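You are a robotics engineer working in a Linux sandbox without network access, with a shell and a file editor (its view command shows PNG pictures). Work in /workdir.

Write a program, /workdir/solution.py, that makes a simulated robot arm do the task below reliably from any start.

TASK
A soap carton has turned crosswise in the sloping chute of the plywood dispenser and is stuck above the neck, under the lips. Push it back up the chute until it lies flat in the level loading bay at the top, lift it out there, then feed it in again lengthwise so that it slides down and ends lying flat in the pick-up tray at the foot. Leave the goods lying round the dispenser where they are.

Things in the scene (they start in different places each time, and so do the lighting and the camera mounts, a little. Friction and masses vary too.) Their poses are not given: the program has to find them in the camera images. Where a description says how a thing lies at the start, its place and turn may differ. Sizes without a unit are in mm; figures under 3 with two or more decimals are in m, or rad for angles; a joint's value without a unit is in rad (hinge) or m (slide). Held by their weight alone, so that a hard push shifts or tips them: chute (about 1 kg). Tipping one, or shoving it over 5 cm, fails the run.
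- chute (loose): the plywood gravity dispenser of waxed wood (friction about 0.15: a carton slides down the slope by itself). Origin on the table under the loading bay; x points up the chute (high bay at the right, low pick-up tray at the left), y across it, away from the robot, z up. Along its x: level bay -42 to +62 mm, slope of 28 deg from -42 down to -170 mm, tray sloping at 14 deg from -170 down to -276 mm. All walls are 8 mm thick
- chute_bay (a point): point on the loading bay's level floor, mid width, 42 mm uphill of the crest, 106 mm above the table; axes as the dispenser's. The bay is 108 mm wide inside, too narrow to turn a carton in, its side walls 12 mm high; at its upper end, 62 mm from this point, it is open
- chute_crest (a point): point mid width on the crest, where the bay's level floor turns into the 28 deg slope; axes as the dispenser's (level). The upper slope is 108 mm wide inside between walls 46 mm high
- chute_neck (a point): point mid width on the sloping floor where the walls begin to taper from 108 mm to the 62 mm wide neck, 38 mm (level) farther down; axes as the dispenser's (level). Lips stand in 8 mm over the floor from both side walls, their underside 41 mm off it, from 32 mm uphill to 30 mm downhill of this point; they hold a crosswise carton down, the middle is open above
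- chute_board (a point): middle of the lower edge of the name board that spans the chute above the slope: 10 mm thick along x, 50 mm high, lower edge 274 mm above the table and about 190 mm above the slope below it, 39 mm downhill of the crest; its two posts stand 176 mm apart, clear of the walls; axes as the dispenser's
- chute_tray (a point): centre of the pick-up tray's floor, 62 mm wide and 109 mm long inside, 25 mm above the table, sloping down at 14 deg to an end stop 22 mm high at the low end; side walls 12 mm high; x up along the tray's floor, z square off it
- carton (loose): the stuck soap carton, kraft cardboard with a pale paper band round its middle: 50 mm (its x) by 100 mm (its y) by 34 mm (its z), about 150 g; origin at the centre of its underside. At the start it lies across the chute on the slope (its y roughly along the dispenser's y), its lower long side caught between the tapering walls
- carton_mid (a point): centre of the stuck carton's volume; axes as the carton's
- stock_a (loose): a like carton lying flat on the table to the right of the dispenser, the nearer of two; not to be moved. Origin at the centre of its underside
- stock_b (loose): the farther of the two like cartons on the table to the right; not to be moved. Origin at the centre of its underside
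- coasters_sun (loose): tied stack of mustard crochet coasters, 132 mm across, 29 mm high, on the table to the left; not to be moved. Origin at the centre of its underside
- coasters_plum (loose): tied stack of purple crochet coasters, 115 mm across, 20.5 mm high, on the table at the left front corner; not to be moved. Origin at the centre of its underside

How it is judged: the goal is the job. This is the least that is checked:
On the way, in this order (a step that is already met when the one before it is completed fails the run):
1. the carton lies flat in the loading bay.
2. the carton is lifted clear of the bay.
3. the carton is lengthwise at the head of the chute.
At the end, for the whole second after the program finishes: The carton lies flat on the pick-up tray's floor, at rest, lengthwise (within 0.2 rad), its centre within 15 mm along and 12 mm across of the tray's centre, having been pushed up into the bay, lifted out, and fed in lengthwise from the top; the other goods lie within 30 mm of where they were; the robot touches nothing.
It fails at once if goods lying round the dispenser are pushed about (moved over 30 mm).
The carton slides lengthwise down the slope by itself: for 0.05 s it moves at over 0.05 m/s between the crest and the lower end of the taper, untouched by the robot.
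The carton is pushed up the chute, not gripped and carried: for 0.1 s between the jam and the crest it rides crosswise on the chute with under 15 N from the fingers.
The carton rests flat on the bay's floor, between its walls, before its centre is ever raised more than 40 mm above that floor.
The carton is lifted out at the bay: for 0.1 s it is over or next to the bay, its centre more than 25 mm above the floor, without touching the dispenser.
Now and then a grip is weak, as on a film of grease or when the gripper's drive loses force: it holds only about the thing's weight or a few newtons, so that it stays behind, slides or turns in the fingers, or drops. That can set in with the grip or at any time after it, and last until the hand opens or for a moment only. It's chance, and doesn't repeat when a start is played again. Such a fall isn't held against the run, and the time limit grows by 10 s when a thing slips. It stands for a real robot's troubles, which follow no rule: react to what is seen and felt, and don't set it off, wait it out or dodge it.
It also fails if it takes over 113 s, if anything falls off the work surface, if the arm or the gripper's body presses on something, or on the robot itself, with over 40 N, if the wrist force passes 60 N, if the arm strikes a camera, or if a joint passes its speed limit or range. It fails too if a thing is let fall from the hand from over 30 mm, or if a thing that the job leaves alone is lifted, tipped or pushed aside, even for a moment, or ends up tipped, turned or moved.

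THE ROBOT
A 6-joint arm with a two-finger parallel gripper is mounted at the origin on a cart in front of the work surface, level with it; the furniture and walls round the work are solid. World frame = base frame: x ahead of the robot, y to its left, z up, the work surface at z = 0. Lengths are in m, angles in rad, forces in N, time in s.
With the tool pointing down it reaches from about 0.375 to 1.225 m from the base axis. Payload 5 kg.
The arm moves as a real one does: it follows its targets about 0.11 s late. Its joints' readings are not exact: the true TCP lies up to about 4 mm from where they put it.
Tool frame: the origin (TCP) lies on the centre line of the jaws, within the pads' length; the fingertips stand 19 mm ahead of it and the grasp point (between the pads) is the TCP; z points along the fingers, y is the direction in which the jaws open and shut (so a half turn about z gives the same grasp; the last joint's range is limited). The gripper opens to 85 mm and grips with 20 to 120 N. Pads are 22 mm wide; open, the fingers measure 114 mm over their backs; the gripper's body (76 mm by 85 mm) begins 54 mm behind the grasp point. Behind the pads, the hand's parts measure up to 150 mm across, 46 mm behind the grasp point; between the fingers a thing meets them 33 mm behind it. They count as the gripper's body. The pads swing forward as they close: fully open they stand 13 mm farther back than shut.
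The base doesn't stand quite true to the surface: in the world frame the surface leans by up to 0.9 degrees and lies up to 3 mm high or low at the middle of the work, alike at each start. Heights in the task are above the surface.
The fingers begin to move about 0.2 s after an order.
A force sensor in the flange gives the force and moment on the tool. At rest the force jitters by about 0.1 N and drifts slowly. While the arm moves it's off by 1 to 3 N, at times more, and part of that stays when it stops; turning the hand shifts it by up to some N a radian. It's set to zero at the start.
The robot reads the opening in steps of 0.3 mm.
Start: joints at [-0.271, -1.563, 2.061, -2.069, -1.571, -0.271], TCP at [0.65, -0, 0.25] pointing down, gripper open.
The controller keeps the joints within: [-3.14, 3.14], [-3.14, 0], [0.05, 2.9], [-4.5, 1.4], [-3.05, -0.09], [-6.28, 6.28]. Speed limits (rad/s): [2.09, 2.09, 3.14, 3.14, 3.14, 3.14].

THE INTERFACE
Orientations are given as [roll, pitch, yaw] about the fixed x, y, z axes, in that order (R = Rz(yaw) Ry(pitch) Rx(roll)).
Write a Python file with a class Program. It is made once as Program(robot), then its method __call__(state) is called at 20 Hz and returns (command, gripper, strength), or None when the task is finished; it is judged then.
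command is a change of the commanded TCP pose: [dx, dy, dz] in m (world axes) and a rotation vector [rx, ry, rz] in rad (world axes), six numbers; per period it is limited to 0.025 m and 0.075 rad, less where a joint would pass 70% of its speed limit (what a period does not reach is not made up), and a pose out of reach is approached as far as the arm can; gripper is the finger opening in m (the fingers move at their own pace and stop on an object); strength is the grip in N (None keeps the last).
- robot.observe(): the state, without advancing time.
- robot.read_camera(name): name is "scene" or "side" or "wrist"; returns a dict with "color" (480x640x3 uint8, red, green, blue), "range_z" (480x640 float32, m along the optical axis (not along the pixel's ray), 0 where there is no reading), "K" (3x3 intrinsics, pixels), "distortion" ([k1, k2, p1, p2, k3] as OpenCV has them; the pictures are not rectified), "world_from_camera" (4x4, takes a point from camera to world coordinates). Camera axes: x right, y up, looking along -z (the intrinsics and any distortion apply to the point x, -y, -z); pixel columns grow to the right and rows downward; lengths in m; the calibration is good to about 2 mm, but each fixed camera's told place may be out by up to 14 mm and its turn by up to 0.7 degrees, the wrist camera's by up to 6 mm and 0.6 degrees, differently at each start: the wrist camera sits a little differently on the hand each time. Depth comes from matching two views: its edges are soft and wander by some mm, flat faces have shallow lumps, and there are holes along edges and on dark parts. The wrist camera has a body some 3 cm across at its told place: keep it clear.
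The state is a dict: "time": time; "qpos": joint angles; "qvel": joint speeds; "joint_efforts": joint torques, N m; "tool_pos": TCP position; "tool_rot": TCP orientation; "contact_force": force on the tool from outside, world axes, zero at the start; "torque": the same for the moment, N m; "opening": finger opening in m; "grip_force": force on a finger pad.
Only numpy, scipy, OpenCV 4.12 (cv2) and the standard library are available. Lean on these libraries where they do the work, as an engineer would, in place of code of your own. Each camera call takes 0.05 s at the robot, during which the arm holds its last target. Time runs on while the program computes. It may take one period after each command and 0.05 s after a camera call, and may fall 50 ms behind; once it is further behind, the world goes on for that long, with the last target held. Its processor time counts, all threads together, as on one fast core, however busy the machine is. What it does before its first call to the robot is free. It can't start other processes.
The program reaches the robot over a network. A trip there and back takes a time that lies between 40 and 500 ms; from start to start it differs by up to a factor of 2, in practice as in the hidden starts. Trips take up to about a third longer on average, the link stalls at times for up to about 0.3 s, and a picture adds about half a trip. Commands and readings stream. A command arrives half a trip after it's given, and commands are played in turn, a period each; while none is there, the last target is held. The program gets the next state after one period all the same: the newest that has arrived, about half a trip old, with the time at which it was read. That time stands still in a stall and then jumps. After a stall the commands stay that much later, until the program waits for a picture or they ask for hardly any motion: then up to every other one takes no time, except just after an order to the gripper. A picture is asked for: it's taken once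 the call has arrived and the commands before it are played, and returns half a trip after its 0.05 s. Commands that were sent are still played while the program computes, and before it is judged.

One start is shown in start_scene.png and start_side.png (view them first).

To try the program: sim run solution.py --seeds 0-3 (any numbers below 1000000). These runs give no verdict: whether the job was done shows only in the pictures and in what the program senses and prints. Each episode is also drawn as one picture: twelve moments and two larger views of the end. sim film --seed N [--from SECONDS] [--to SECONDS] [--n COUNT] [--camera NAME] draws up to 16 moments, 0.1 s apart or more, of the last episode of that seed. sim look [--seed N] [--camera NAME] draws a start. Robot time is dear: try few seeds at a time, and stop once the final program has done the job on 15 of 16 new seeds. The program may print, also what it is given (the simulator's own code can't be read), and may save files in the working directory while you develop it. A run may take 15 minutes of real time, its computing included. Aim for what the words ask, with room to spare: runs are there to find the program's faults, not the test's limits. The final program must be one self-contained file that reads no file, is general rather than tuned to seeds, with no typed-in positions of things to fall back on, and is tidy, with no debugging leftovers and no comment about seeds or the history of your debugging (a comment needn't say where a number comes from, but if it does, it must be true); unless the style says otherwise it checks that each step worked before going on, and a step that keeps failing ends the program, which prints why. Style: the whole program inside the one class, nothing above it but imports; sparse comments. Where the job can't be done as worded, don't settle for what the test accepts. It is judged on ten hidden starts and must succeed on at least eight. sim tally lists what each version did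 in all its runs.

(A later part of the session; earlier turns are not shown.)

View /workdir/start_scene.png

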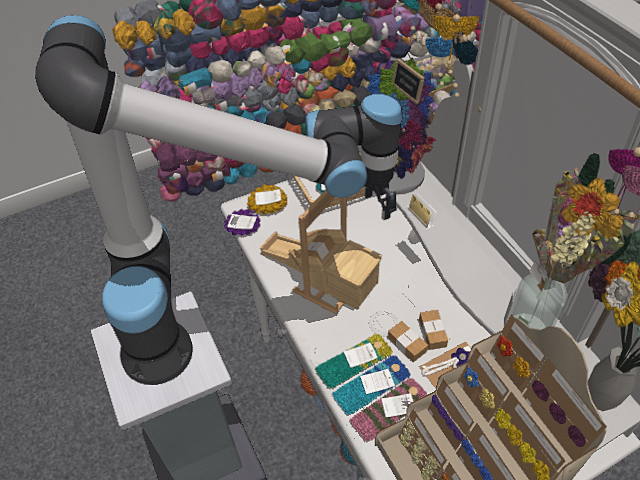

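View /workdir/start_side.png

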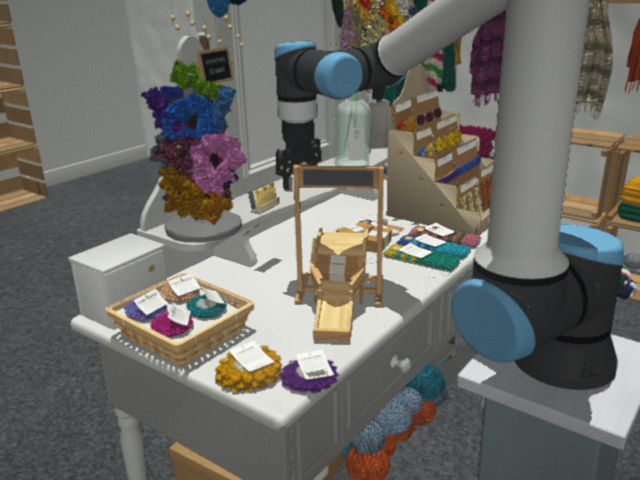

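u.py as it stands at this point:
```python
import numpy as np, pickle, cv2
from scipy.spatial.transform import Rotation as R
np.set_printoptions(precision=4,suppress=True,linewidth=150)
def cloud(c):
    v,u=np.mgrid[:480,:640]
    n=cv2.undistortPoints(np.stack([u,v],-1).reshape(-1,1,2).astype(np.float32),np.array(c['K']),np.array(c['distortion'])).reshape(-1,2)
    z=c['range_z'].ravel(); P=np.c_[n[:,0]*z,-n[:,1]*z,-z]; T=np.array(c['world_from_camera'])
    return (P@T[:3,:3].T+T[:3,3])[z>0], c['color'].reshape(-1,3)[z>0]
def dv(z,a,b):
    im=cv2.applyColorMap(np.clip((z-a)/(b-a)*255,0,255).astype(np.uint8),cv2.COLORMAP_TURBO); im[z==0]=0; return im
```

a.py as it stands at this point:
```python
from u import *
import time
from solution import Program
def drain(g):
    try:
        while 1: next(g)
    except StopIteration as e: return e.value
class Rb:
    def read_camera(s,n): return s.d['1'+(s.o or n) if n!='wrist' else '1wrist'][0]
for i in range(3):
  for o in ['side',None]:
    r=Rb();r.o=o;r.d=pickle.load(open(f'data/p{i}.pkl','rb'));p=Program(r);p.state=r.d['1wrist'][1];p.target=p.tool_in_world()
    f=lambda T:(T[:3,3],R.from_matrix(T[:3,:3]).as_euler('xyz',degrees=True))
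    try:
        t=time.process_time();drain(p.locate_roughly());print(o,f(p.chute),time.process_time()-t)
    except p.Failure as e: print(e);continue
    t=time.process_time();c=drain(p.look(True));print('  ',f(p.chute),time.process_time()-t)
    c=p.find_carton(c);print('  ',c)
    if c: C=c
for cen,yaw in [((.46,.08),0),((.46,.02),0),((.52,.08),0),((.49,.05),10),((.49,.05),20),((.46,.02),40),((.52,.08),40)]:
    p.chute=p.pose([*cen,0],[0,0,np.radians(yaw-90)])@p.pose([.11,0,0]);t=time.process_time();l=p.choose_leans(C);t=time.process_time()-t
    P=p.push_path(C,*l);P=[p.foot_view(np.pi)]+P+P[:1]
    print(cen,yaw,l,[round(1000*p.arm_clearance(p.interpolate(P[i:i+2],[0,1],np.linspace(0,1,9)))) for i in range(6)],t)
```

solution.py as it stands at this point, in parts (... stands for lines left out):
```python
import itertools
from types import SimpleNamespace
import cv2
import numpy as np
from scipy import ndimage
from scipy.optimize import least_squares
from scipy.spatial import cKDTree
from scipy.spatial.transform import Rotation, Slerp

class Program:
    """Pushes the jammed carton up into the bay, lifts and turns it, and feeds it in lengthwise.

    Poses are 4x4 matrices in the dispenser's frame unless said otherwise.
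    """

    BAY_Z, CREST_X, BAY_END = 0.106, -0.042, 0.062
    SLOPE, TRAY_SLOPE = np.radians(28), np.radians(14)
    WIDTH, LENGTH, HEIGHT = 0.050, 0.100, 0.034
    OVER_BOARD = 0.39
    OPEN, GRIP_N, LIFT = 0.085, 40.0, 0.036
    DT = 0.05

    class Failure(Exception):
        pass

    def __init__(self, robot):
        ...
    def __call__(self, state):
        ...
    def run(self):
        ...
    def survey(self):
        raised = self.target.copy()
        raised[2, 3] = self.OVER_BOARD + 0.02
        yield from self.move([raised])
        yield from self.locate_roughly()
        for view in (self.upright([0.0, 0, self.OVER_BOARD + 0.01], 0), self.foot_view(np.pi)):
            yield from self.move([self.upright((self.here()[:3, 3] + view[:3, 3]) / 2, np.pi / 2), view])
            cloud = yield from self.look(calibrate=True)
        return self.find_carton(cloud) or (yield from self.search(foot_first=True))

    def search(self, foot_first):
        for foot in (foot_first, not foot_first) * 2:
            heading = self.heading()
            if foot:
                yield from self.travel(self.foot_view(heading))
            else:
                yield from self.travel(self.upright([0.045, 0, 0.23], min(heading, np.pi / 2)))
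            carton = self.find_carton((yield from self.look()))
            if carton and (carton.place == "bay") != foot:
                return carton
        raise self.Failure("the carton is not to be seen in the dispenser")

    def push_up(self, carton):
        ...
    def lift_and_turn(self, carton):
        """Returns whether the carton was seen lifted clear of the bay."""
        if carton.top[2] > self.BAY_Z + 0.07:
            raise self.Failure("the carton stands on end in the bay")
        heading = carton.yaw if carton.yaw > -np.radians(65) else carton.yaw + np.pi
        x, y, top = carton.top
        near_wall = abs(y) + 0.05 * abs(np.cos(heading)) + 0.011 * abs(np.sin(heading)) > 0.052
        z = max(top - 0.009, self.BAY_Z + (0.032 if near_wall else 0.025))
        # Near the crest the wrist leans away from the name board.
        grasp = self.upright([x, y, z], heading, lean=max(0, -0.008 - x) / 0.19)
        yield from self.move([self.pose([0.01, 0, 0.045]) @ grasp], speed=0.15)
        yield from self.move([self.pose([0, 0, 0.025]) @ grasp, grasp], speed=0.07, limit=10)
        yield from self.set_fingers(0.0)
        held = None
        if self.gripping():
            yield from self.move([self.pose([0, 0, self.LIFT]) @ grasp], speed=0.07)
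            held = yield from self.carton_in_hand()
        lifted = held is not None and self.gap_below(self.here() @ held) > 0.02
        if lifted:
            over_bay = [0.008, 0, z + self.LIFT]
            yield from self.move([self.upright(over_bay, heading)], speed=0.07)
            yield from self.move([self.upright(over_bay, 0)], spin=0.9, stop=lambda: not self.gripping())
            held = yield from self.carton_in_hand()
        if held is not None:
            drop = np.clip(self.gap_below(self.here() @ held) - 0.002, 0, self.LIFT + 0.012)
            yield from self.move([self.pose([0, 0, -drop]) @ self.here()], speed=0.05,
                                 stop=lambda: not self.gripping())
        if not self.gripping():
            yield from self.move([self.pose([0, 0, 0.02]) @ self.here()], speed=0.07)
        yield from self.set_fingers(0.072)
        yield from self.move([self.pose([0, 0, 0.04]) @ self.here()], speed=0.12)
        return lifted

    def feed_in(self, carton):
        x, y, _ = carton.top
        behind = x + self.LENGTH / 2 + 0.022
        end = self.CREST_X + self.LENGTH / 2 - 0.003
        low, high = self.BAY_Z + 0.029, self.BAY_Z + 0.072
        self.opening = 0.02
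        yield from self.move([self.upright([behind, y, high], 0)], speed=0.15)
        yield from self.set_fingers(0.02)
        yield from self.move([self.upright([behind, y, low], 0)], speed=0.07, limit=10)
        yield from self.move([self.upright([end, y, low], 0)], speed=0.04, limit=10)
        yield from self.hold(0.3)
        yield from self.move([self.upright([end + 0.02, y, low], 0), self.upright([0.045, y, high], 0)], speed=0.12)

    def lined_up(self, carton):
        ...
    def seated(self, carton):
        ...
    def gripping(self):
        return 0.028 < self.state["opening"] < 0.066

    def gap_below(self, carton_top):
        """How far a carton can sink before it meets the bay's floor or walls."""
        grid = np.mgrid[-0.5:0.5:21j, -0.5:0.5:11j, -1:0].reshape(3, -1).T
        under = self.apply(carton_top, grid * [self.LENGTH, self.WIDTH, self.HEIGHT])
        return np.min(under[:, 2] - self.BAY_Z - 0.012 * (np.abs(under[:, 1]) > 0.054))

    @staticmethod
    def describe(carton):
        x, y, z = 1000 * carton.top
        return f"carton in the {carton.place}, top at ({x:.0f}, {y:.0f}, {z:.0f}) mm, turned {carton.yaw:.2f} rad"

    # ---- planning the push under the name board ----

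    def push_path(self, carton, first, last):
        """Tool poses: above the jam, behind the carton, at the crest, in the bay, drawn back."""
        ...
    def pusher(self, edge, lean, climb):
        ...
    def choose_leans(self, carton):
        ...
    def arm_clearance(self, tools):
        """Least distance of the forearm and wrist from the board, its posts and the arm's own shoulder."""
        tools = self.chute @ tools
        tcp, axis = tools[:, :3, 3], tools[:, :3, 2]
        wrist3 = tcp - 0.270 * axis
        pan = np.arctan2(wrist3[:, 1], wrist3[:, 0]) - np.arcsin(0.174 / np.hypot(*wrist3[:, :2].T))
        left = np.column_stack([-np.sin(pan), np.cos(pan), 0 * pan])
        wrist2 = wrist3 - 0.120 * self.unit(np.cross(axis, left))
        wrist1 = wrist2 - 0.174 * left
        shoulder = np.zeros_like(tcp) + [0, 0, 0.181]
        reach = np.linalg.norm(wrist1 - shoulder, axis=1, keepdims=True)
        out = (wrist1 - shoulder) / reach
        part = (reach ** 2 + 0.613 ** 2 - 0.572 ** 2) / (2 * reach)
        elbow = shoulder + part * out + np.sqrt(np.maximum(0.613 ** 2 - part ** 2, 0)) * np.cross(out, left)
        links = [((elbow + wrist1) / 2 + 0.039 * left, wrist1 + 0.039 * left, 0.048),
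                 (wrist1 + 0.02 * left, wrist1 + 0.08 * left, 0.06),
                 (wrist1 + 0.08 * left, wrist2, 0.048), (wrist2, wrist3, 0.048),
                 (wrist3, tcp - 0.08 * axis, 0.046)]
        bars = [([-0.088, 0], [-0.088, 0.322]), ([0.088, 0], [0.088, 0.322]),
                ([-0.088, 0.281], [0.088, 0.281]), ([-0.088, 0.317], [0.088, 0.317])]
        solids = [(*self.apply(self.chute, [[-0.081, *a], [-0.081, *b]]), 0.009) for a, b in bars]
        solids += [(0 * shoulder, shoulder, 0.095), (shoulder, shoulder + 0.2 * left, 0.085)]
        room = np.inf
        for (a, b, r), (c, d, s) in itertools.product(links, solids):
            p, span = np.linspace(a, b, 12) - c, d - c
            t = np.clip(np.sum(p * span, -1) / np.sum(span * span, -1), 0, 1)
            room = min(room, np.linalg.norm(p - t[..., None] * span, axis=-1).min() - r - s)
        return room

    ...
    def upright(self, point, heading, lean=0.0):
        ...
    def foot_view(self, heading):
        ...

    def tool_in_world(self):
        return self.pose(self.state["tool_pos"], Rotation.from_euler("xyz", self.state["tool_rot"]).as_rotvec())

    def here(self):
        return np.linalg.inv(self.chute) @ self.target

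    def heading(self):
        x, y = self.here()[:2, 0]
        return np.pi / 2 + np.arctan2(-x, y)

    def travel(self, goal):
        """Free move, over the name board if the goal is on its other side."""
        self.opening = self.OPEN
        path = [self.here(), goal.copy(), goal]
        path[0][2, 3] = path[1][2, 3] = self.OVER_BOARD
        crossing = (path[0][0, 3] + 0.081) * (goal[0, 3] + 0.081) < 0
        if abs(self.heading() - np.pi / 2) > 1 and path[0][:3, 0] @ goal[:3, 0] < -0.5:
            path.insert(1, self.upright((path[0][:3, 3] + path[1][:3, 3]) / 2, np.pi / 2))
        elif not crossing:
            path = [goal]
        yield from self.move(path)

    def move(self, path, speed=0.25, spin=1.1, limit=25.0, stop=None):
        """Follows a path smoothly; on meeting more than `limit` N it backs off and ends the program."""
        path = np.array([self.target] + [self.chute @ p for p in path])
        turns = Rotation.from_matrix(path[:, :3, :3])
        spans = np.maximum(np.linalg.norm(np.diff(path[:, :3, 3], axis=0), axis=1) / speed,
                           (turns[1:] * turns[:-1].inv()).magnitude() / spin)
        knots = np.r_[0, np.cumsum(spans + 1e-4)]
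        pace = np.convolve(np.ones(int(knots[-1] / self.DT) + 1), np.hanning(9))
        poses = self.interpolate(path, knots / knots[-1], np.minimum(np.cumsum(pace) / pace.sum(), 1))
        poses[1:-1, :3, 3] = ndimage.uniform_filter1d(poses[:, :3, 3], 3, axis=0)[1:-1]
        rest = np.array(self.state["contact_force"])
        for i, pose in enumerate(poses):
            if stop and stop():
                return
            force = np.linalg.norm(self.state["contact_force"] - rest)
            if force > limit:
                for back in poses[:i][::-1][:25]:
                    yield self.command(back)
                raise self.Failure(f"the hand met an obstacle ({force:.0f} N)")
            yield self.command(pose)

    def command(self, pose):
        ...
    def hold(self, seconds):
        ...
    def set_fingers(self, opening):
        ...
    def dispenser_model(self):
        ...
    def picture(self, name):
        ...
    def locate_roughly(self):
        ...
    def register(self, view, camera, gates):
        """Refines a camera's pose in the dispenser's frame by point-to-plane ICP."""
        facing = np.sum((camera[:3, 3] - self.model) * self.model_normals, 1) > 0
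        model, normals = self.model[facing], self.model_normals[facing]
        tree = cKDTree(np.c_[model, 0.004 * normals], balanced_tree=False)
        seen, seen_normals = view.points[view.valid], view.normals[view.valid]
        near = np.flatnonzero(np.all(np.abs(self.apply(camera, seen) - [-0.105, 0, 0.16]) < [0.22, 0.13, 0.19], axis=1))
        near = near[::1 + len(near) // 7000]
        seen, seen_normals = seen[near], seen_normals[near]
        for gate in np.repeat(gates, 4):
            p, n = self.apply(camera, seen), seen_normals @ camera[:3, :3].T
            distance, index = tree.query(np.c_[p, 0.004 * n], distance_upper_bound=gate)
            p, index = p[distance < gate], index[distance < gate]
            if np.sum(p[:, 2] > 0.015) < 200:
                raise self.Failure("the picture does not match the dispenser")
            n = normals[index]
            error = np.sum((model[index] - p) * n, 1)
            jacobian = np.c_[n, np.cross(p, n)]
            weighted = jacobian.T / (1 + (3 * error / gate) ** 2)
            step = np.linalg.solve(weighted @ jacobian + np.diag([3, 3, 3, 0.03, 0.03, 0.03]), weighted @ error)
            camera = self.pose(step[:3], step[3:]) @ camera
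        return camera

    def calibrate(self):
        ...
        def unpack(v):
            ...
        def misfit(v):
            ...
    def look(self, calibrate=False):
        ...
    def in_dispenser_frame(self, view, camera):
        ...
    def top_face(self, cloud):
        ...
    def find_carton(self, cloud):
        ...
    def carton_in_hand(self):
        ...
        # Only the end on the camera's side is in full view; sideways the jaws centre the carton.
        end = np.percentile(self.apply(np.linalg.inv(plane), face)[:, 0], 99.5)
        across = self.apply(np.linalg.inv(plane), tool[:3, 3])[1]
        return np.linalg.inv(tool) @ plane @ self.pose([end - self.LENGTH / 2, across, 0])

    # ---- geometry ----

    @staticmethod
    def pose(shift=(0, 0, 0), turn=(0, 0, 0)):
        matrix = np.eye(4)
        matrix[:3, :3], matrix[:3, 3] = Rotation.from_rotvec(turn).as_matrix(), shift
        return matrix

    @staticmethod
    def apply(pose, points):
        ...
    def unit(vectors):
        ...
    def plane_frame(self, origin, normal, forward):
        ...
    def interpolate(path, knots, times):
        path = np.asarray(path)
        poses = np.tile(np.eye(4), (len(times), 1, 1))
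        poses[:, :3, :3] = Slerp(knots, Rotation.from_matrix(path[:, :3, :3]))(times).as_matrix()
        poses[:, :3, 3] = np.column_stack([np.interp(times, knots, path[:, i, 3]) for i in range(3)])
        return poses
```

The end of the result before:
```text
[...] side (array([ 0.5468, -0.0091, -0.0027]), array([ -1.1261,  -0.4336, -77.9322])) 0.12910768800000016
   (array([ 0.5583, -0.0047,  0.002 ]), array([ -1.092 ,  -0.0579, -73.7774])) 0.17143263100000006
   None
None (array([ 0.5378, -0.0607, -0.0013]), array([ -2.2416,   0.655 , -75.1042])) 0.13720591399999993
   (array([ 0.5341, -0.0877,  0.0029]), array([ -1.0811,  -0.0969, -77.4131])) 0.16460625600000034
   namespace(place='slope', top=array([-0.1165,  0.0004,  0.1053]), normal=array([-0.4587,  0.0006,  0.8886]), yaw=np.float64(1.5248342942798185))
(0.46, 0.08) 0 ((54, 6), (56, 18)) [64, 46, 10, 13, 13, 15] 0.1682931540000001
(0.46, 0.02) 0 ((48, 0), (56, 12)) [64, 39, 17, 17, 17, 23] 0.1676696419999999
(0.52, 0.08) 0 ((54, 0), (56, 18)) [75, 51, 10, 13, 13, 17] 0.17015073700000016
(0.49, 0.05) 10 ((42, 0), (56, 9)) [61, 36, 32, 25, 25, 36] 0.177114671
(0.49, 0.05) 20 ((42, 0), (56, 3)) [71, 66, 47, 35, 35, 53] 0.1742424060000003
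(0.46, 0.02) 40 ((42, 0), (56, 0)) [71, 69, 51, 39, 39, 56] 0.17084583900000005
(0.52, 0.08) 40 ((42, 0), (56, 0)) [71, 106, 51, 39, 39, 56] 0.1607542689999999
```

```bash
cd /workdir; python3 - <<'E'
s=open('solution.py').read()
s=s.replace("""            n = normals[index]
            error = np.sum((model[index] - p) * n, 1)
""","""            n, gap = normals[index], model[index] - p
            past_edge = (np.linalg.norm(np.cross(gap, n), axis=1) > 0.002) & (model[index, 2] > 0.005)
            n[past_edge] = self.unit(gap[past_edge])
            error = np.sum(gap * n, 1)
""").replace("np.repeat(gates, 4)","np.repeat(gates, 6)")
open('solution.py','w').write(s)
E
OMP_NUM_THREADS=1 python3 a.py | head -18
cat > b.py <<'E'
exec(open('a.py').read().split('for i in range(3)')[0])
f=lambda T:np.r_[T[:3,3]*1000,R.from_matrix(T[:3,:3]).as_euler('xyz',degrees=True)].round(1)
ims=[]
for i in range(3):
    r=Rb();r.o=None;r.d=pickle.load(open(f'data/p{i}.pkl','rb'));p=Program(r);p.state=r.d['1wrist'][1];p.target=p.tool_in_world()
    drain(p.locate_roughly());c=drain(p.look(True));T=p.chute.copy();print(f(T))
    d=p.model_tree.query(c.points)[0]*c.valid;ims.append(cv2.resize(dv(d,0,.008),None,fx=2,fy=2,interpolation=0))
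    for k in range(8):
        e=np.random.uniform(-1,1,4);p.chute=T@p.pose(e[:3]*.03,[0,0,e[3]*.08]);p.sightings=[];p.mount=np.eye(4);drain(p.look(True));print('   ',f(p.chute)-f(T))
cv2.imwrite('o.png',np.hstack(ims))
E
OMP_NUM_THREADS=1 python3 b.py
```

View /workdir/o.png

```text
side (array([ 0.4886, -0.031 , -0.0163]), array([ -1.7905,  -0.0753, -78.2139])) 0.15180254199999998
   (array([ 0.4865, -0.0277,  0.0044]), array([ -1.1004,   0.6782, -76.8967])) 0.181351959
   None
None (array([ 0.492 , -0.0226,  0.0162]), array([ -2.2184,   0.638 , -73.7687])) 0.15049477700000002
   (array([ 0.4865, -0.0277,  0.0044]), array([ -1.1108,   0.6751, -76.9351])) 0.15978266799999985
   None
side (array([ 0.5794, -0.0735, -0.0034]), array([ -1.0664,  -0.2711, -56.8204])) 0.13595351
   (array([ 0.5788, -0.0502,  0.0029]), array([ -0.9504,   0.7711, -55.4783])) 0.210391416
   namespace(place='slope', top=array([-0.1178,  0.0009,  0.1045]), normal=array([-0.4563,  0.0014,  0.8898]), yaw=np.float64(1.543033804537202))
None (array([ 0.5978, -0.0419, -0.0036]), array([  0.2797,   0.604 , -54.8843])) 0.157323812
   (array([ 0.5788, -0.0502,  0.0029]), array([ -0.9642,   0.77  , -55.4681])) 0.20320601299999996
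   namespace(place='slope', top=array([-0.1178,  0.0008,  0.1045]), normal=array([-0.4563,  0.0013,  0.8898]), yaw=np.float64(1.5428336679812826))
side (array([ 0.5469, -0.0092, -0.0027]), array([ -1.1251,  -0.4334, -77.683 ])) 0.1633750329999999
   (array([ 0.5341, -0.0871,  0.0028]), array([ -1.0632,  -0.0978, -77.3755])) 0.2089351920000002
   namespace(place='slope', top=array([-0.1159,  0.0003,  0.1053]), normal=array([-0.4587,  0.0012,  0.8886]), yaw=np.float64(1.5240957997095397))
None (array([ 0.5377, -0.0606, -0.0013]), array([ -2.2049,   0.6815, -75.5376])) 0.13790567499999984
   (array([ 0.5341, -0.0877,  0.0029]), array([ -1.0836,  -0.0948, -77.4273])) 0.21944541199999978
   namespace(place='slope', top=array([-0.1166,  0.0003,  0.1053]), normal=array([-0.4588,  0.0005,  0.8886]), yaw=np.float64(1.525111263033187))
[486.5 -27.7   4.4  -1.1   0.7 -76.9]
    [ 0.1 -0.1  0.   0.   0.   0. ]
    [0. 0. 0. 0. 0. 0.]
    [ 0.  -0.1  0.   0.   0.   0. ]
    [0.1 0.  0.  0.  0.  0. ]
    [ 0.  -0.1  0.   0.   0.   0. ]
    [ 0.   0.   0.   0.   0.  -0.1]
    [ 0.   0.   0.   0.   0.  -0.1]
    [-0.1  0.   0.   0.   0.   0. ]
[578.8 -50.2   2.9  -1.    0.8 -55.5]
    [-0.5  0.2  0.   0.   0.  -0.1]
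    [-0.2  0.   0.   0.   0.   0.1]
    [0.1 0.  0.1 0.  0.  0. ]
    [0.  0.1 0.  0.1 0.  0.1]
    [-0.3  0.3  0.   0.   0.   0. ]
    [-0.1  0.   0.   0.1  0.   0. ]
    [-0.3  0.   0.1  0.1  0.  -0.1]
    [-0.4  0.2  0.   0.1  0.  -0.1]
[534.1 -87.7   2.9  -1.1  -0.1 -77.4]
    [ 0.  -0.1  0.   0.   0.   0. ]
    [ 0.1 -0.1  0.   0.   0.   0. ]
    [0.  0.4 0.  0.  0.  0. ]
    [0.1 0.  0.  0.  0.  0. ]
    [0.1 0.  0.  0.  0.  0. ]
    [0.1 0.  0.  0.  0.  0. ]
    [0.1 0.  0.  0.  0.  0. ]
    [ 0.   0.5  0.   0.   0.  -0.1]
```

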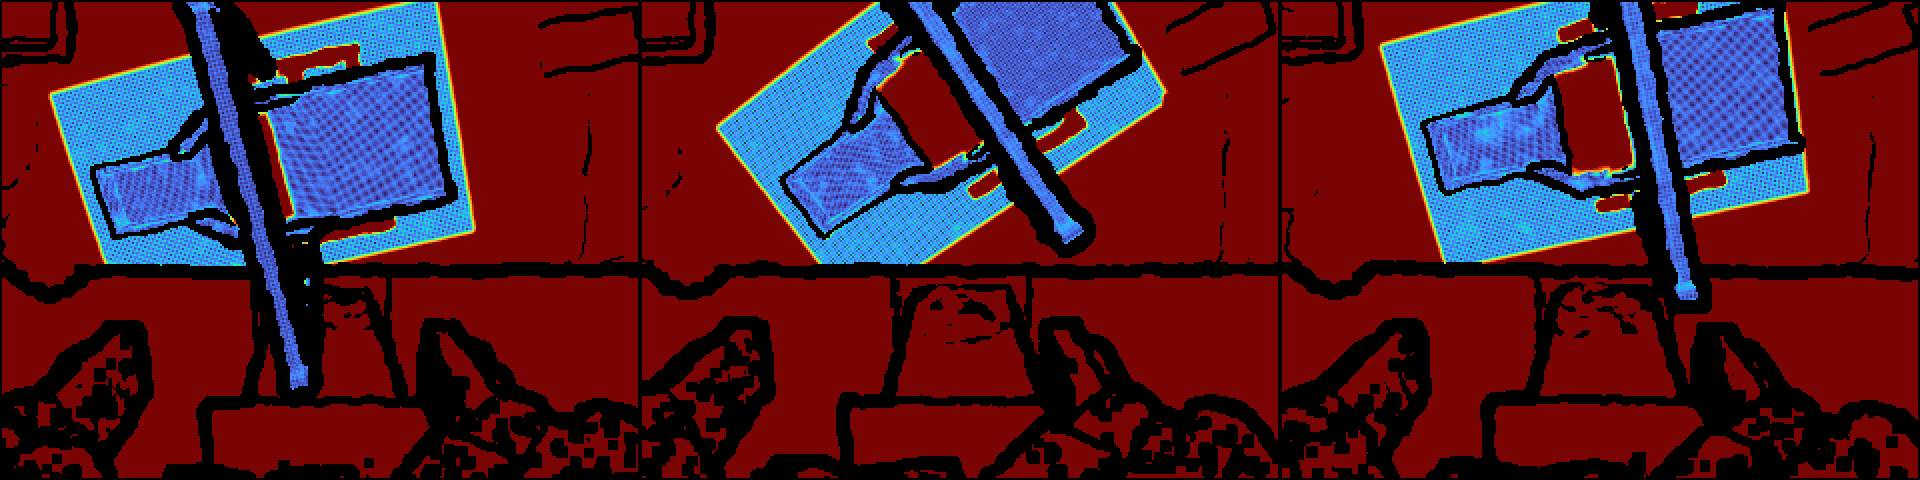

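```bash
cd /workdir; cat > wrap.txt <<'E'

import pickle, os
Base=Program
class Rec:
    def __init__(s,r): s.r=r; s.shots=[]
    def read_camera(s,n):
        c=s.r.read_camera(n); s.shots.append((n,c,s.p.state,s.p.target,s.p.chute,s.p.mount)); return c
class Program(Base):
    def __init__(s,r):
        super().__init__(Rec(r)); s.robot.p=s; s.log=[]
    def f(s,T): return np.r_[T[:3,3]*1000,Rotation.from_matrix(T[:3,:3]).as_euler('xyz',degrees=True)].round(1).tolist()
    def calibrate(s):
        super().calibrate(); print('  cal',s.f(s.chute),s.f(s.mount))
    def register(s,v,c,g):
        n=super().register(v,c,g); T=c@np.linalg.inv(n); T[:3,3]=s.apply(T,[0,0,.106])-[0,0,.106]; print('  reg',s.f(T)); return n
    def choose_leans(s,c):
        l=super().choose_leans(c); print('  leans',l,round(1000*s.arm_clearance(s.interpolate(s.push_path(c,*l), np.arange(5), np.linspace(0, 4, 17))))); return l
    def carton_in_hand(s):
        h=yield from super().carton_in_hand(); print('  held',None if h is None else (s.f(h),round(1000*s.gap_below(s.here()@h),1)),round(s.state['opening'],4),round(s.state['grip_force'],1)); return h
    def __call__(s,st):
        o=None
        try:
            o=super().__call__(st); s.log.append((st,s.target,s.chute))
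        finally:
            if o is None:
                k='%d_%d'%(s.chute[0,3]*1000,-s.chute[1,3]*1000); print('  saved',k)
                pickle.dump((s.robot.shots,s.log),open('/workdir/data/r%s.pkl'%k,'wb'))
        return o
E
cat solution.py wrap.txt > dev.py; sim run dev.py --seeds 0
```

```text
seed 0: ran (49.18 s, 0.49 s of it while the program computed)
  peaks (forces smoothed over 0.04 s; joint_speed as a share of its limit): {'wrist_N': 5.36, 'joint_speed': 0.33}
  printed:
      reg [-10.6, 3.7, 0.2, -1.3, 1.3, -0.9]
      reg [0.4, -3.3, -10.9, 0.8, -1.0, -1.1]
      cal [491.3, -24.5, 5.7, -0.5, 0.3, -77.0] [0.0, 0.0, -0.0, -0.0, 0.0, 0.0]
      reg [8.1, -0.8, -0.7, -1.1, -0.4, 0.0]
      cal [490.8, -29.1, 4.8, -1.1, 0.1, -77.0] [-1.3, 2.6, 0.7, 0.2, -0.3, -0.1]
    8.6 s: carton in the slope, top at (-116, 0, 105) mm, turned -1.52 rad; next: push up
      leans ((42, 0), (50, 9)) 24
      reg [1.3, 2.1, -1.4, -0.3, -0.1, -0.0]
      cal [491.3, -29.3, 5.8, -1.2, 0.1, -76.8] [-3.7, 1.1, 2.2, 0.3, -0.5, -0.0]
      reg [2.2, -0.0, 1.6, 0.2, 0.2, -0.3]
    24.8 s: carton in the bay, top at (-5, -1, 140) mm, turned -1.56 rad; next: lift and turn
      held ([-2.4, 0.0, -9.8, -179.9, 0.1, 0.0], np.float64(36.9)) 0.0492 41.5
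      held ([-2.4, 0.0, -9.8, -180.0, 0.1, 0.0], np.float64(36.9)) 0.0492 41.5
      reg [0.5, 0.6, 1.3, 0.2, -0.0, -0.4]
    38.0 s: carton in the bay, top at (6, -2, 140) mm, turned 0.01 rad; next: feed in
      reg [-1.6, -2.5, 0.8, 0.0, -0.3, -0.2]
    47.0 s: done, carton in the tray, top at (-234, -0, 58) mm, turned 0.02 rad
      saved 491_29
seed 0 drawn, picture: /workdir/pics/film_4_0.png
1 run
```

View /workdir/pics/film_4_0.png

```bash
cd /workdir; sim film --seed 0 --from 13 --to 20 --n 12 --camera scene; cat > lg.py <<'E'
from u import *
import sys
rows=[]
for k in sys.argv[1:]:
    shots,log=pickle.load(open(f'data/r{k}.pkl','rb'))
    im=np.full((260,1900,3),255,np.uint8);t=np.array([s['time'] for s,_,_ in log]);sc=1880/max(60,t[-1])
    for x in range(0,130,5): cv2.line(im,(int(x*sc),0),(int(x*sc),260),(220,)*3);cv2.putText(im,str(x),(int(x*sc),255),0,.4,(0,0,0))
    for y in(30,80,130,180,230): cv2.line(im,(0,y),(1900,y),(220,)*3)
    F=np.array([s['contact_force']@c[:3,:3] for s,_,c in log]);P=np.array([(s['tool_pos']-c[:3,3])@c[:3,:3] for s,_,c in log])
    pl=lambda v,c:cv2.polylines(im,[np.c_[t*sc,130-v].astype(np.int32)],False,c)
    for j,c in enumerate([(0,0,255),(0,160,0),(255,0,0)]): pl(F[:,j]*10,c)
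    pl(P[:,2]*500-100,(150,)*3);pl(np.array([s['opening'] for s,_,_ in log])*1000-120,(200,0,200));pl(np.array([s['grip_force'] for s,_,_ in log])-120,(0,160,255));cv2.putText(im,k,(5,15),0,.5,(0,0,0));rows.append(im)
cv2.imwrite('f.png',np.vstack(rows))
I=[cv2.resize(s[1]['color'][...,::-1],(480,360)) for s in shots[1:]];I+=[I[0]*0]*(-len(I)%4)
cv2.imwrite('o.png',np.vstack([np.hstack(I[i:i+4]) for i in range(0,len(I),4)]))
E
python3 lg.py 491_29
```

View /workdir/o.png

View /workdir/f.png

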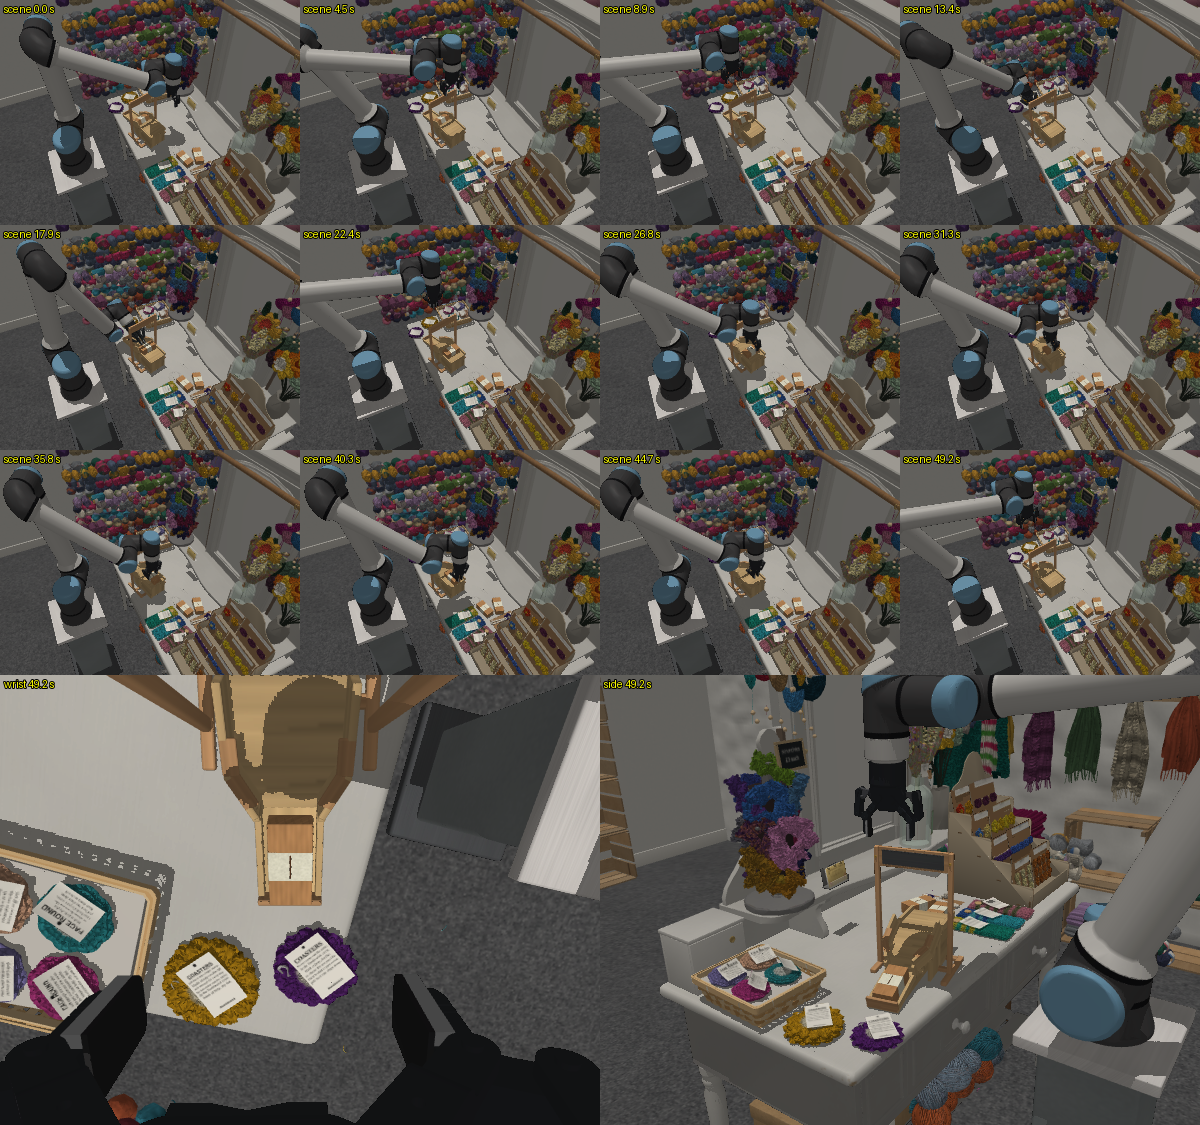

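```text
picture: /workdir/pics/part_0_0.png
```

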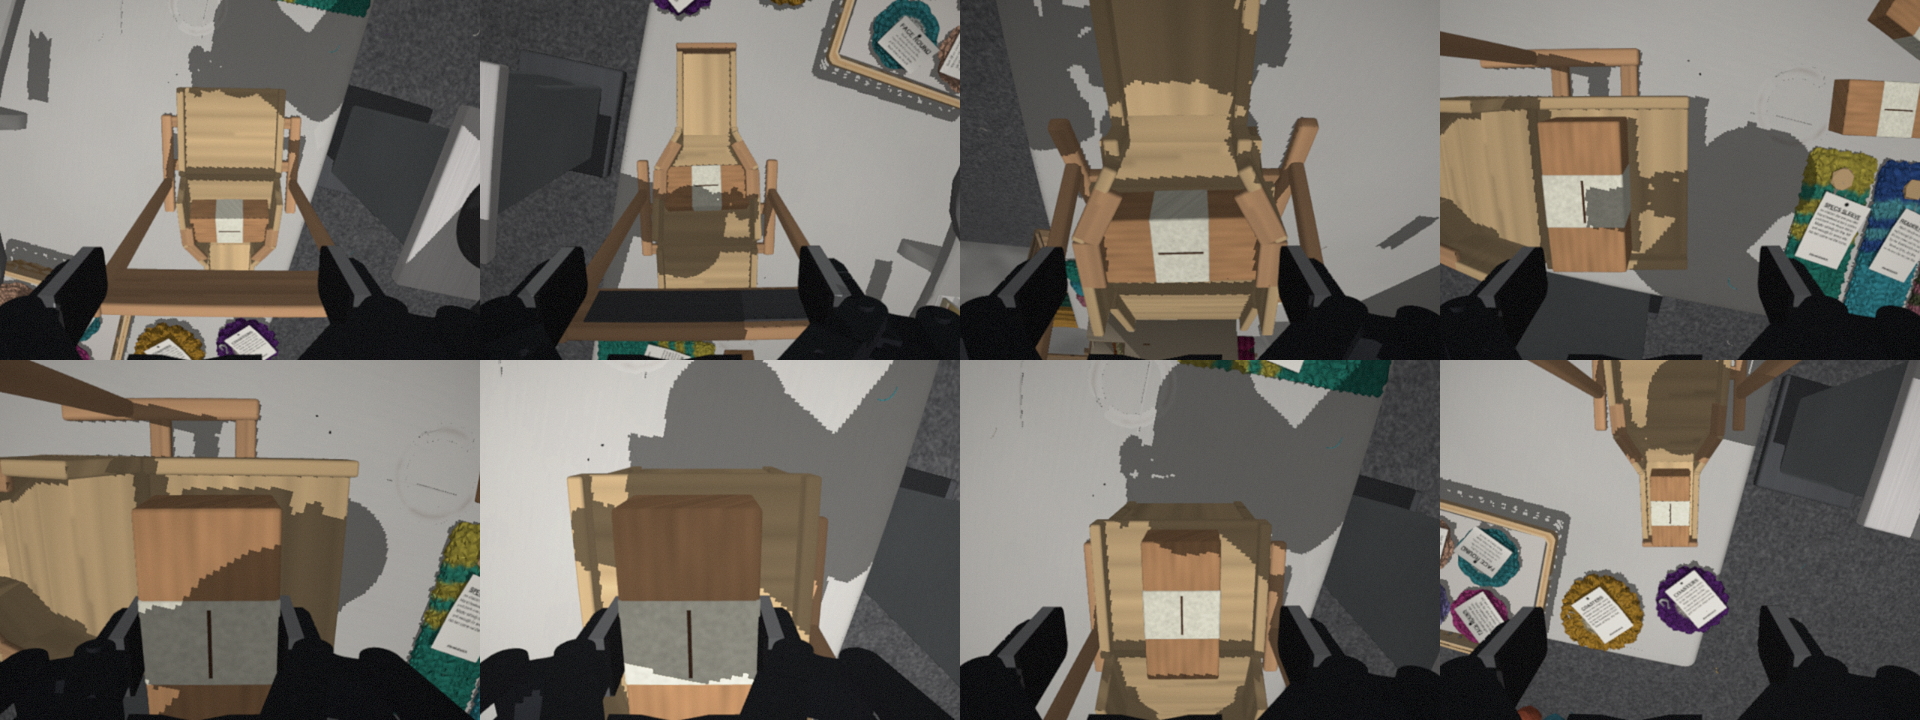

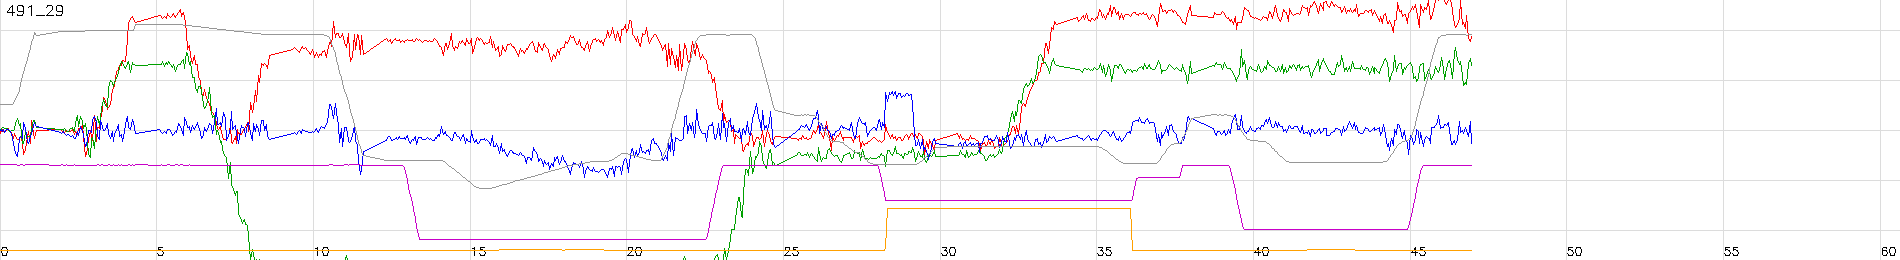

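```bash
cd /workdir; python3 - <<'E'
s=open('solution.py').read()
def rep(a,b):
    global s
    assert s.count(a)==1,a
    s=s.replace(a,b)
rep("0.085, 40.0, 0.036","0.085, 20.0, 0.036")
a=s.index("        yield from self.move([self.pose([0.01, 0, 0.045]) @ grasp]");b=s.index("    def feed_in")
s=s[:a]+'''        yield from self.move([self.pose([max(0, 0.02 - x), 0, 0.045]) @ grasp], speed=0.15)
        yield from self.move([self.pose([0, 0, 0.025]) @ grasp, grasp], speed=0.07, limit=10)
        on_its_side = top > self.BAY_Z + 0.045
        yield from self.set_fingers((self.HEIGHT if on_its_side else self.WIDTH) - 0.014)
        held = None
        if self.gripping():
            yield from self.move([self.pose([0, 0, self.LIFT]) @ grasp], speed=0.07)
            held = yield from self.carton_in_hand()
        lifted = held is not None and self.gap_below(self.here() @ held) > 0.025
        if lifted:
            over_bay = [0.008, 0, z + self.LIFT]
            yield from self.move([self.upright(over_bay, heading), self.upright(over_bay, 0)],
                                 speed=0.05, spin=0.9, stop=lambda: not self.gripping())
            held = yield from self.carton_in_hand()
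        if held is not None:
            yield from self.set_down(held)
        if not (lifted and self.gripping()):
            print("the grip did not hold")
        yield from self.set_fingers(0.072)
        clear = self.here()
        clear[2, 3] = z + self.LIFT
        yield from self.move([clear], speed=0.12)
        return lifted

    def set_down(self, held):
        start, unloaded = self.here(), self.state["contact_force"][2]
        depth = np.clip(self.gap_below(start @ held) - 0.002, 0, self.LIFT + 0.012)
        # Creep past the height at which the fingertips would press on a carton that has just slipped out.
        tips = start[2, 3] - 0.017 - self.BAY_Z - self.HEIGHT

        def over():
            return not self.gripping() or self.state["contact_force"][2] > unloaded + 7

        for down, speed in ((tips - 0.002, 0.04), (tips + 0.007, 0.006), (depth, 0.025)):
            yield from self.move([self.pose([0, 0, -np.clip(down, 0, depth)]) @ start], speed=speed, stop=over)

'''+s[b:]
rep("""return 0.028 < self.state["opening"] < 0.066""","""return self.opening + 0.005 < self.state["opening"] < 0.066""")
a=s.index("        path = [self.here(), goal.copy(), goal]");b=s.index("    def move(")
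s=s[:a]+'''        up, over = self.here(), goal.copy()
        up[2, 3] = over[2, 3] = self.OVER_BOARD
        crossing = (up[0, 3] - self.BOARD_X) * (goal[0, 3] - self.BOARD_X) < 0
        halfway = self.upright((up[:3, 3] + over[:3, 3]) / 2, (self.heading(up) + self.heading(goal)) / 2)
        half_turn = abs(self.heading(up) - self.heading(goal)) > 2.5
        yield from self.move([up, halfway, over, goal] if crossing or half_turn else [goal])

'''+s[b:]
rep("""    def heading(self):
        x, y = self.here()[:2, 0]
        return np.pi / 2 + np.arctan2(-x, y)""","""    @staticmethod
    def heading(tool):
        return np.pi / 2 + np.arctan2(-tool[0, 0], tool[1, 0])""")
rep("heading = self.heading()","heading = self.heading(self.here())")
rep("BAY_Z, CREST_X, BAY_END = 0.106, -0.042, 0.062","BAY_Z, CREST_X, BOARD_X = 0.106, -0.042, -0.081")
rep("[[-0.081, *a], [-0.081, *b]]","[[self.BOARD_X, *a], [self.BOARD_X, *b]]")
rep("""        for view in (self.upright([0.0, 0, self.OVER_BOARD + 0.01], 0), self.foot_view(np.pi)):
            yield from self.move([self.upright((self.here()[:3, 3] + view[:3, 3]) / 2, np.pi / 2), view])
""","""        for view in (self.upright([0.01, 0, self.OVER_BOARD + 0.01], 0), self.foot_view(np.pi)):
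            yield from self.travel(view)
""")
rep("""        rest = np.array(self.state["contact_force"])
""","""        rest, attitude = np.array(self.state["contact_force"]), Rotation.from_euler("xyz", self.state["tool_rot"])
""")
rep("""            if force > limit:
""","""            # Turning the hand shifts the force reading.
            turned = (Rotation.from_euler("xyz", self.state["tool_rot"]) * attitude.inv()).magnitude()
            if force > limit + 15 * turned:
""")
rep("limit=25.0","limit=18.0")
open('solution.py','w').write(s)
E
cat solution.py wrap.txt > dev.py; sim run dev.py --seeds 4;  sim run dev.py --seeds 12; sim run dev.py --seeds 14
```

```text
seed 4: ran (51.92 s, 0.58 s of it while the program computed)
  peaks (forces smoothed over 0.04 s; joint_speed as a share of its limit): {'wrist_N': 3.84, 'joint_speed': 0.32}
  printed:
      reg [-0.6, -1.3, -3.2, -1.7, -0.1, -0.2]
      reg [3.3, 14.6, -10.9, 0.8, 0.5, 0.0]
      cal [506.5, -54.1, 1.3, -0.9, 0.4, -75.2] [0.0, -0.0, 0.0, -0.0, 0.0, 0.0]
      reg [-1.7, 0.3, -0.7, -0.4, -0.4, -0.0]
      cal [506.1, -53.7, 0.6, -1.1, 0.2, -75.2] [-0.9, -1.7, -0.5, 0.1, -0.1, -0.1]
    8.4 s: carton in the slope, top at (-117, -0, 104) mm, turned 1.53 rad; next: push up
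      leans ((42, 0), (50, 6)) 27
      reg [5.2, 0.8, -0.9, -0.2, -0.2, -0.1]
      cal [506.3, -54.2, 6.4, -1.1, 0.2, -75.3] [-1.8, -4.9, 6.0, 0.3, -0.2, -0.1]
      reg [2.6, -0.1, 1.0, 0.2, 0.1, -0.4]
    24.7 s: carton in the bay, top at (-6, 1, 140) mm, turned -1.55 rad; next: lift and turn
      held ([-2.6, -0.0, -8.8, 179.9, -0.1, 0.0], np.float64(35.6)) 0.0495 21.1
      held ([-2.2, -0.0, -8.8, 179.9, -0.1, 0.0], np.float64(35.6)) 0.0495 21.1
      reg [0.5, 1.3, 0.8, 0.0, -0.1, -0.8]
    40.6 s: carton in the bay, top at (7, -1, 140) mm, turned 0.01 rad; next: feed in
      reg [-0.8, -0.9, 0.8, -0.1, -0.2, 0.1]
    49.6 s: done, carton in the tray, top at (-232, -1, 58) mm, turned 0.01 rad
      saved 506_54
seed 4 drawn, picture: /workdir/pics/film_5_4.png
1 run
seed 12: ran (51.49 s, 0.62 s of it while the program computed)
  peaks (forces smoothed over 0.04 s; joint_speed as a share of its limit): {'wrist_N': 2.99, 'joint_speed': 0.32}
  printed:
      reg [-6.9, 7.8, -4.6, -0.6, -0.4, -1.6]
      reg [-7.7, -6.6, 12.0, -0.1, 0.8, -2.0]
      cal [520.0, -80.2, 7.5, -0.7, 0.3, -73.7] [0.0, 0.0, -0.0, 0.0, 0.0, 0.0]
      reg [-2.8, -4.1, -1.0, -0.8, -0.3, 0.2]
      cal [517.1, -79.9, 6.8, -1.1, 0.2, -73.5] [0.3, -1.9, -0.5, 0.1, -0.3, -0.1]
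    8.2 s: carton in the slope, top at (-117, 1, 105) mm, turned 1.49 rad; next: push up
      leans ((42, 0), (56, 3)) 33
      reg [-0.1, 1.6, -2.3, 0.0, -0.1, 0.2]
      cal [517.6, -80.0, 5.7, -1.1, 0.2, -73.3] [-1.4, -3.3, -0.9, 0.2, -0.4, 0.1]
      reg [2.2, -0.1, 1.7, 0.1, 0.0, -0.4]
    24.4 s: carton in the bay, top at (-5, 1, 140) mm, turned -1.56 rad; next: lift and turn
      held ([-2.5, -0.0, -10.1, 179.9, -0.0, 0.0], np.float64(37.3)) 0.0495 21.2
      held ([-2.5, -0.0, -10.0, 179.9, -0.0, 0.0], np.float64(37.3)) 0.0495 21.2
      reg [0.4, 0.7, 1.5, 0.0, -0.1, -0.7]
    40.2 s: carton in the bay, top at (7, -2, 140) mm, turned 0.00 rad; next: feed in
      reg [-0.7, -3.2, 0.4, -0.1, -0.2, -0.2]
    49.2 s: done, carton in the tray, top at (-233, -1, 58) mm, turned -0.00 rad
      saved 514_80
seed 12 drawn, picture: /workdir/pics/film_6_12.png
1 run
seed 14: ran (49.08 s, 0.57 s of it while the program computed)
  peaks (forces smoothed over 0.04 s; joint_speed as a share of its limit): {'wrist_N': 2.98, 'joint_speed': 0.36}
  printed:
      reg [-4.0, 6.8, -4.1, -0.5, 0.9, 3.0]
      reg [18.0, -11.9, -4.1, -0.2, -0.5, -0.7]
      cal [567.2, -39.7, 4.1, -0.7, 0.4, -57.7] [0.0, 0.0, 0.0, -0.0, 0.0, -0.0]
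      reg [3.6, 0.4, -1.5, -0.7, 0.1, 0.0]
      cal [567.6, -41.4, 3.5, -1.0, 0.5, -57.8] [-0.9, 2.0, 0.6, -0.0, -0.1, -0.1]
    7.7 s: carton in the slope, top at (-116, -0, 105) mm, turned -1.57 rad; next: push up
      leans ((42, 0), (56, 0)) 39
      reg [2.0, 1.2, -2.1, -0.1, 0.0, 0.0]
      cal [568.1, -41.5, 4.9, -1.0, 0.5, -57.6] [-2.3, 0.1, 2.6, 0.1, -0.3, 0.0]
      reg [2.8, -0.4, 2.0, 0.2, 0.1, -0.4]
    23.4 s: carton in the bay, top at (-5, -2, 140) mm, turned 1.57 rad; next: lift and turn
      held ([-2.8, 0.0, -10.1, -179.9, 0.1, 0.0], np.float64(25.2)) 0.0495 21.3
      held ([-2.7, 0.0, -10.1, -180.0, 0.1, 0.0], np.float64(37.2)) 0.0495 21.3
      reg [-0.1, 0.1, 1.6, 0.1, -0.2, -0.7]
    38.3 s: carton in the bay, top at (7, -1, 140) mm, turned 0.03 rad; next: feed in
      reg [-1.3, -3.3, 1.0, 0.0, -0.3, -0.1]
    47.1 s: done, carton in the tray, top at (-233, 1, 58) mm, turned 0.01 rad
      saved 564_42
seed 14 drawn, picture: /workdir/pics/film_7_14.png
1 run
```

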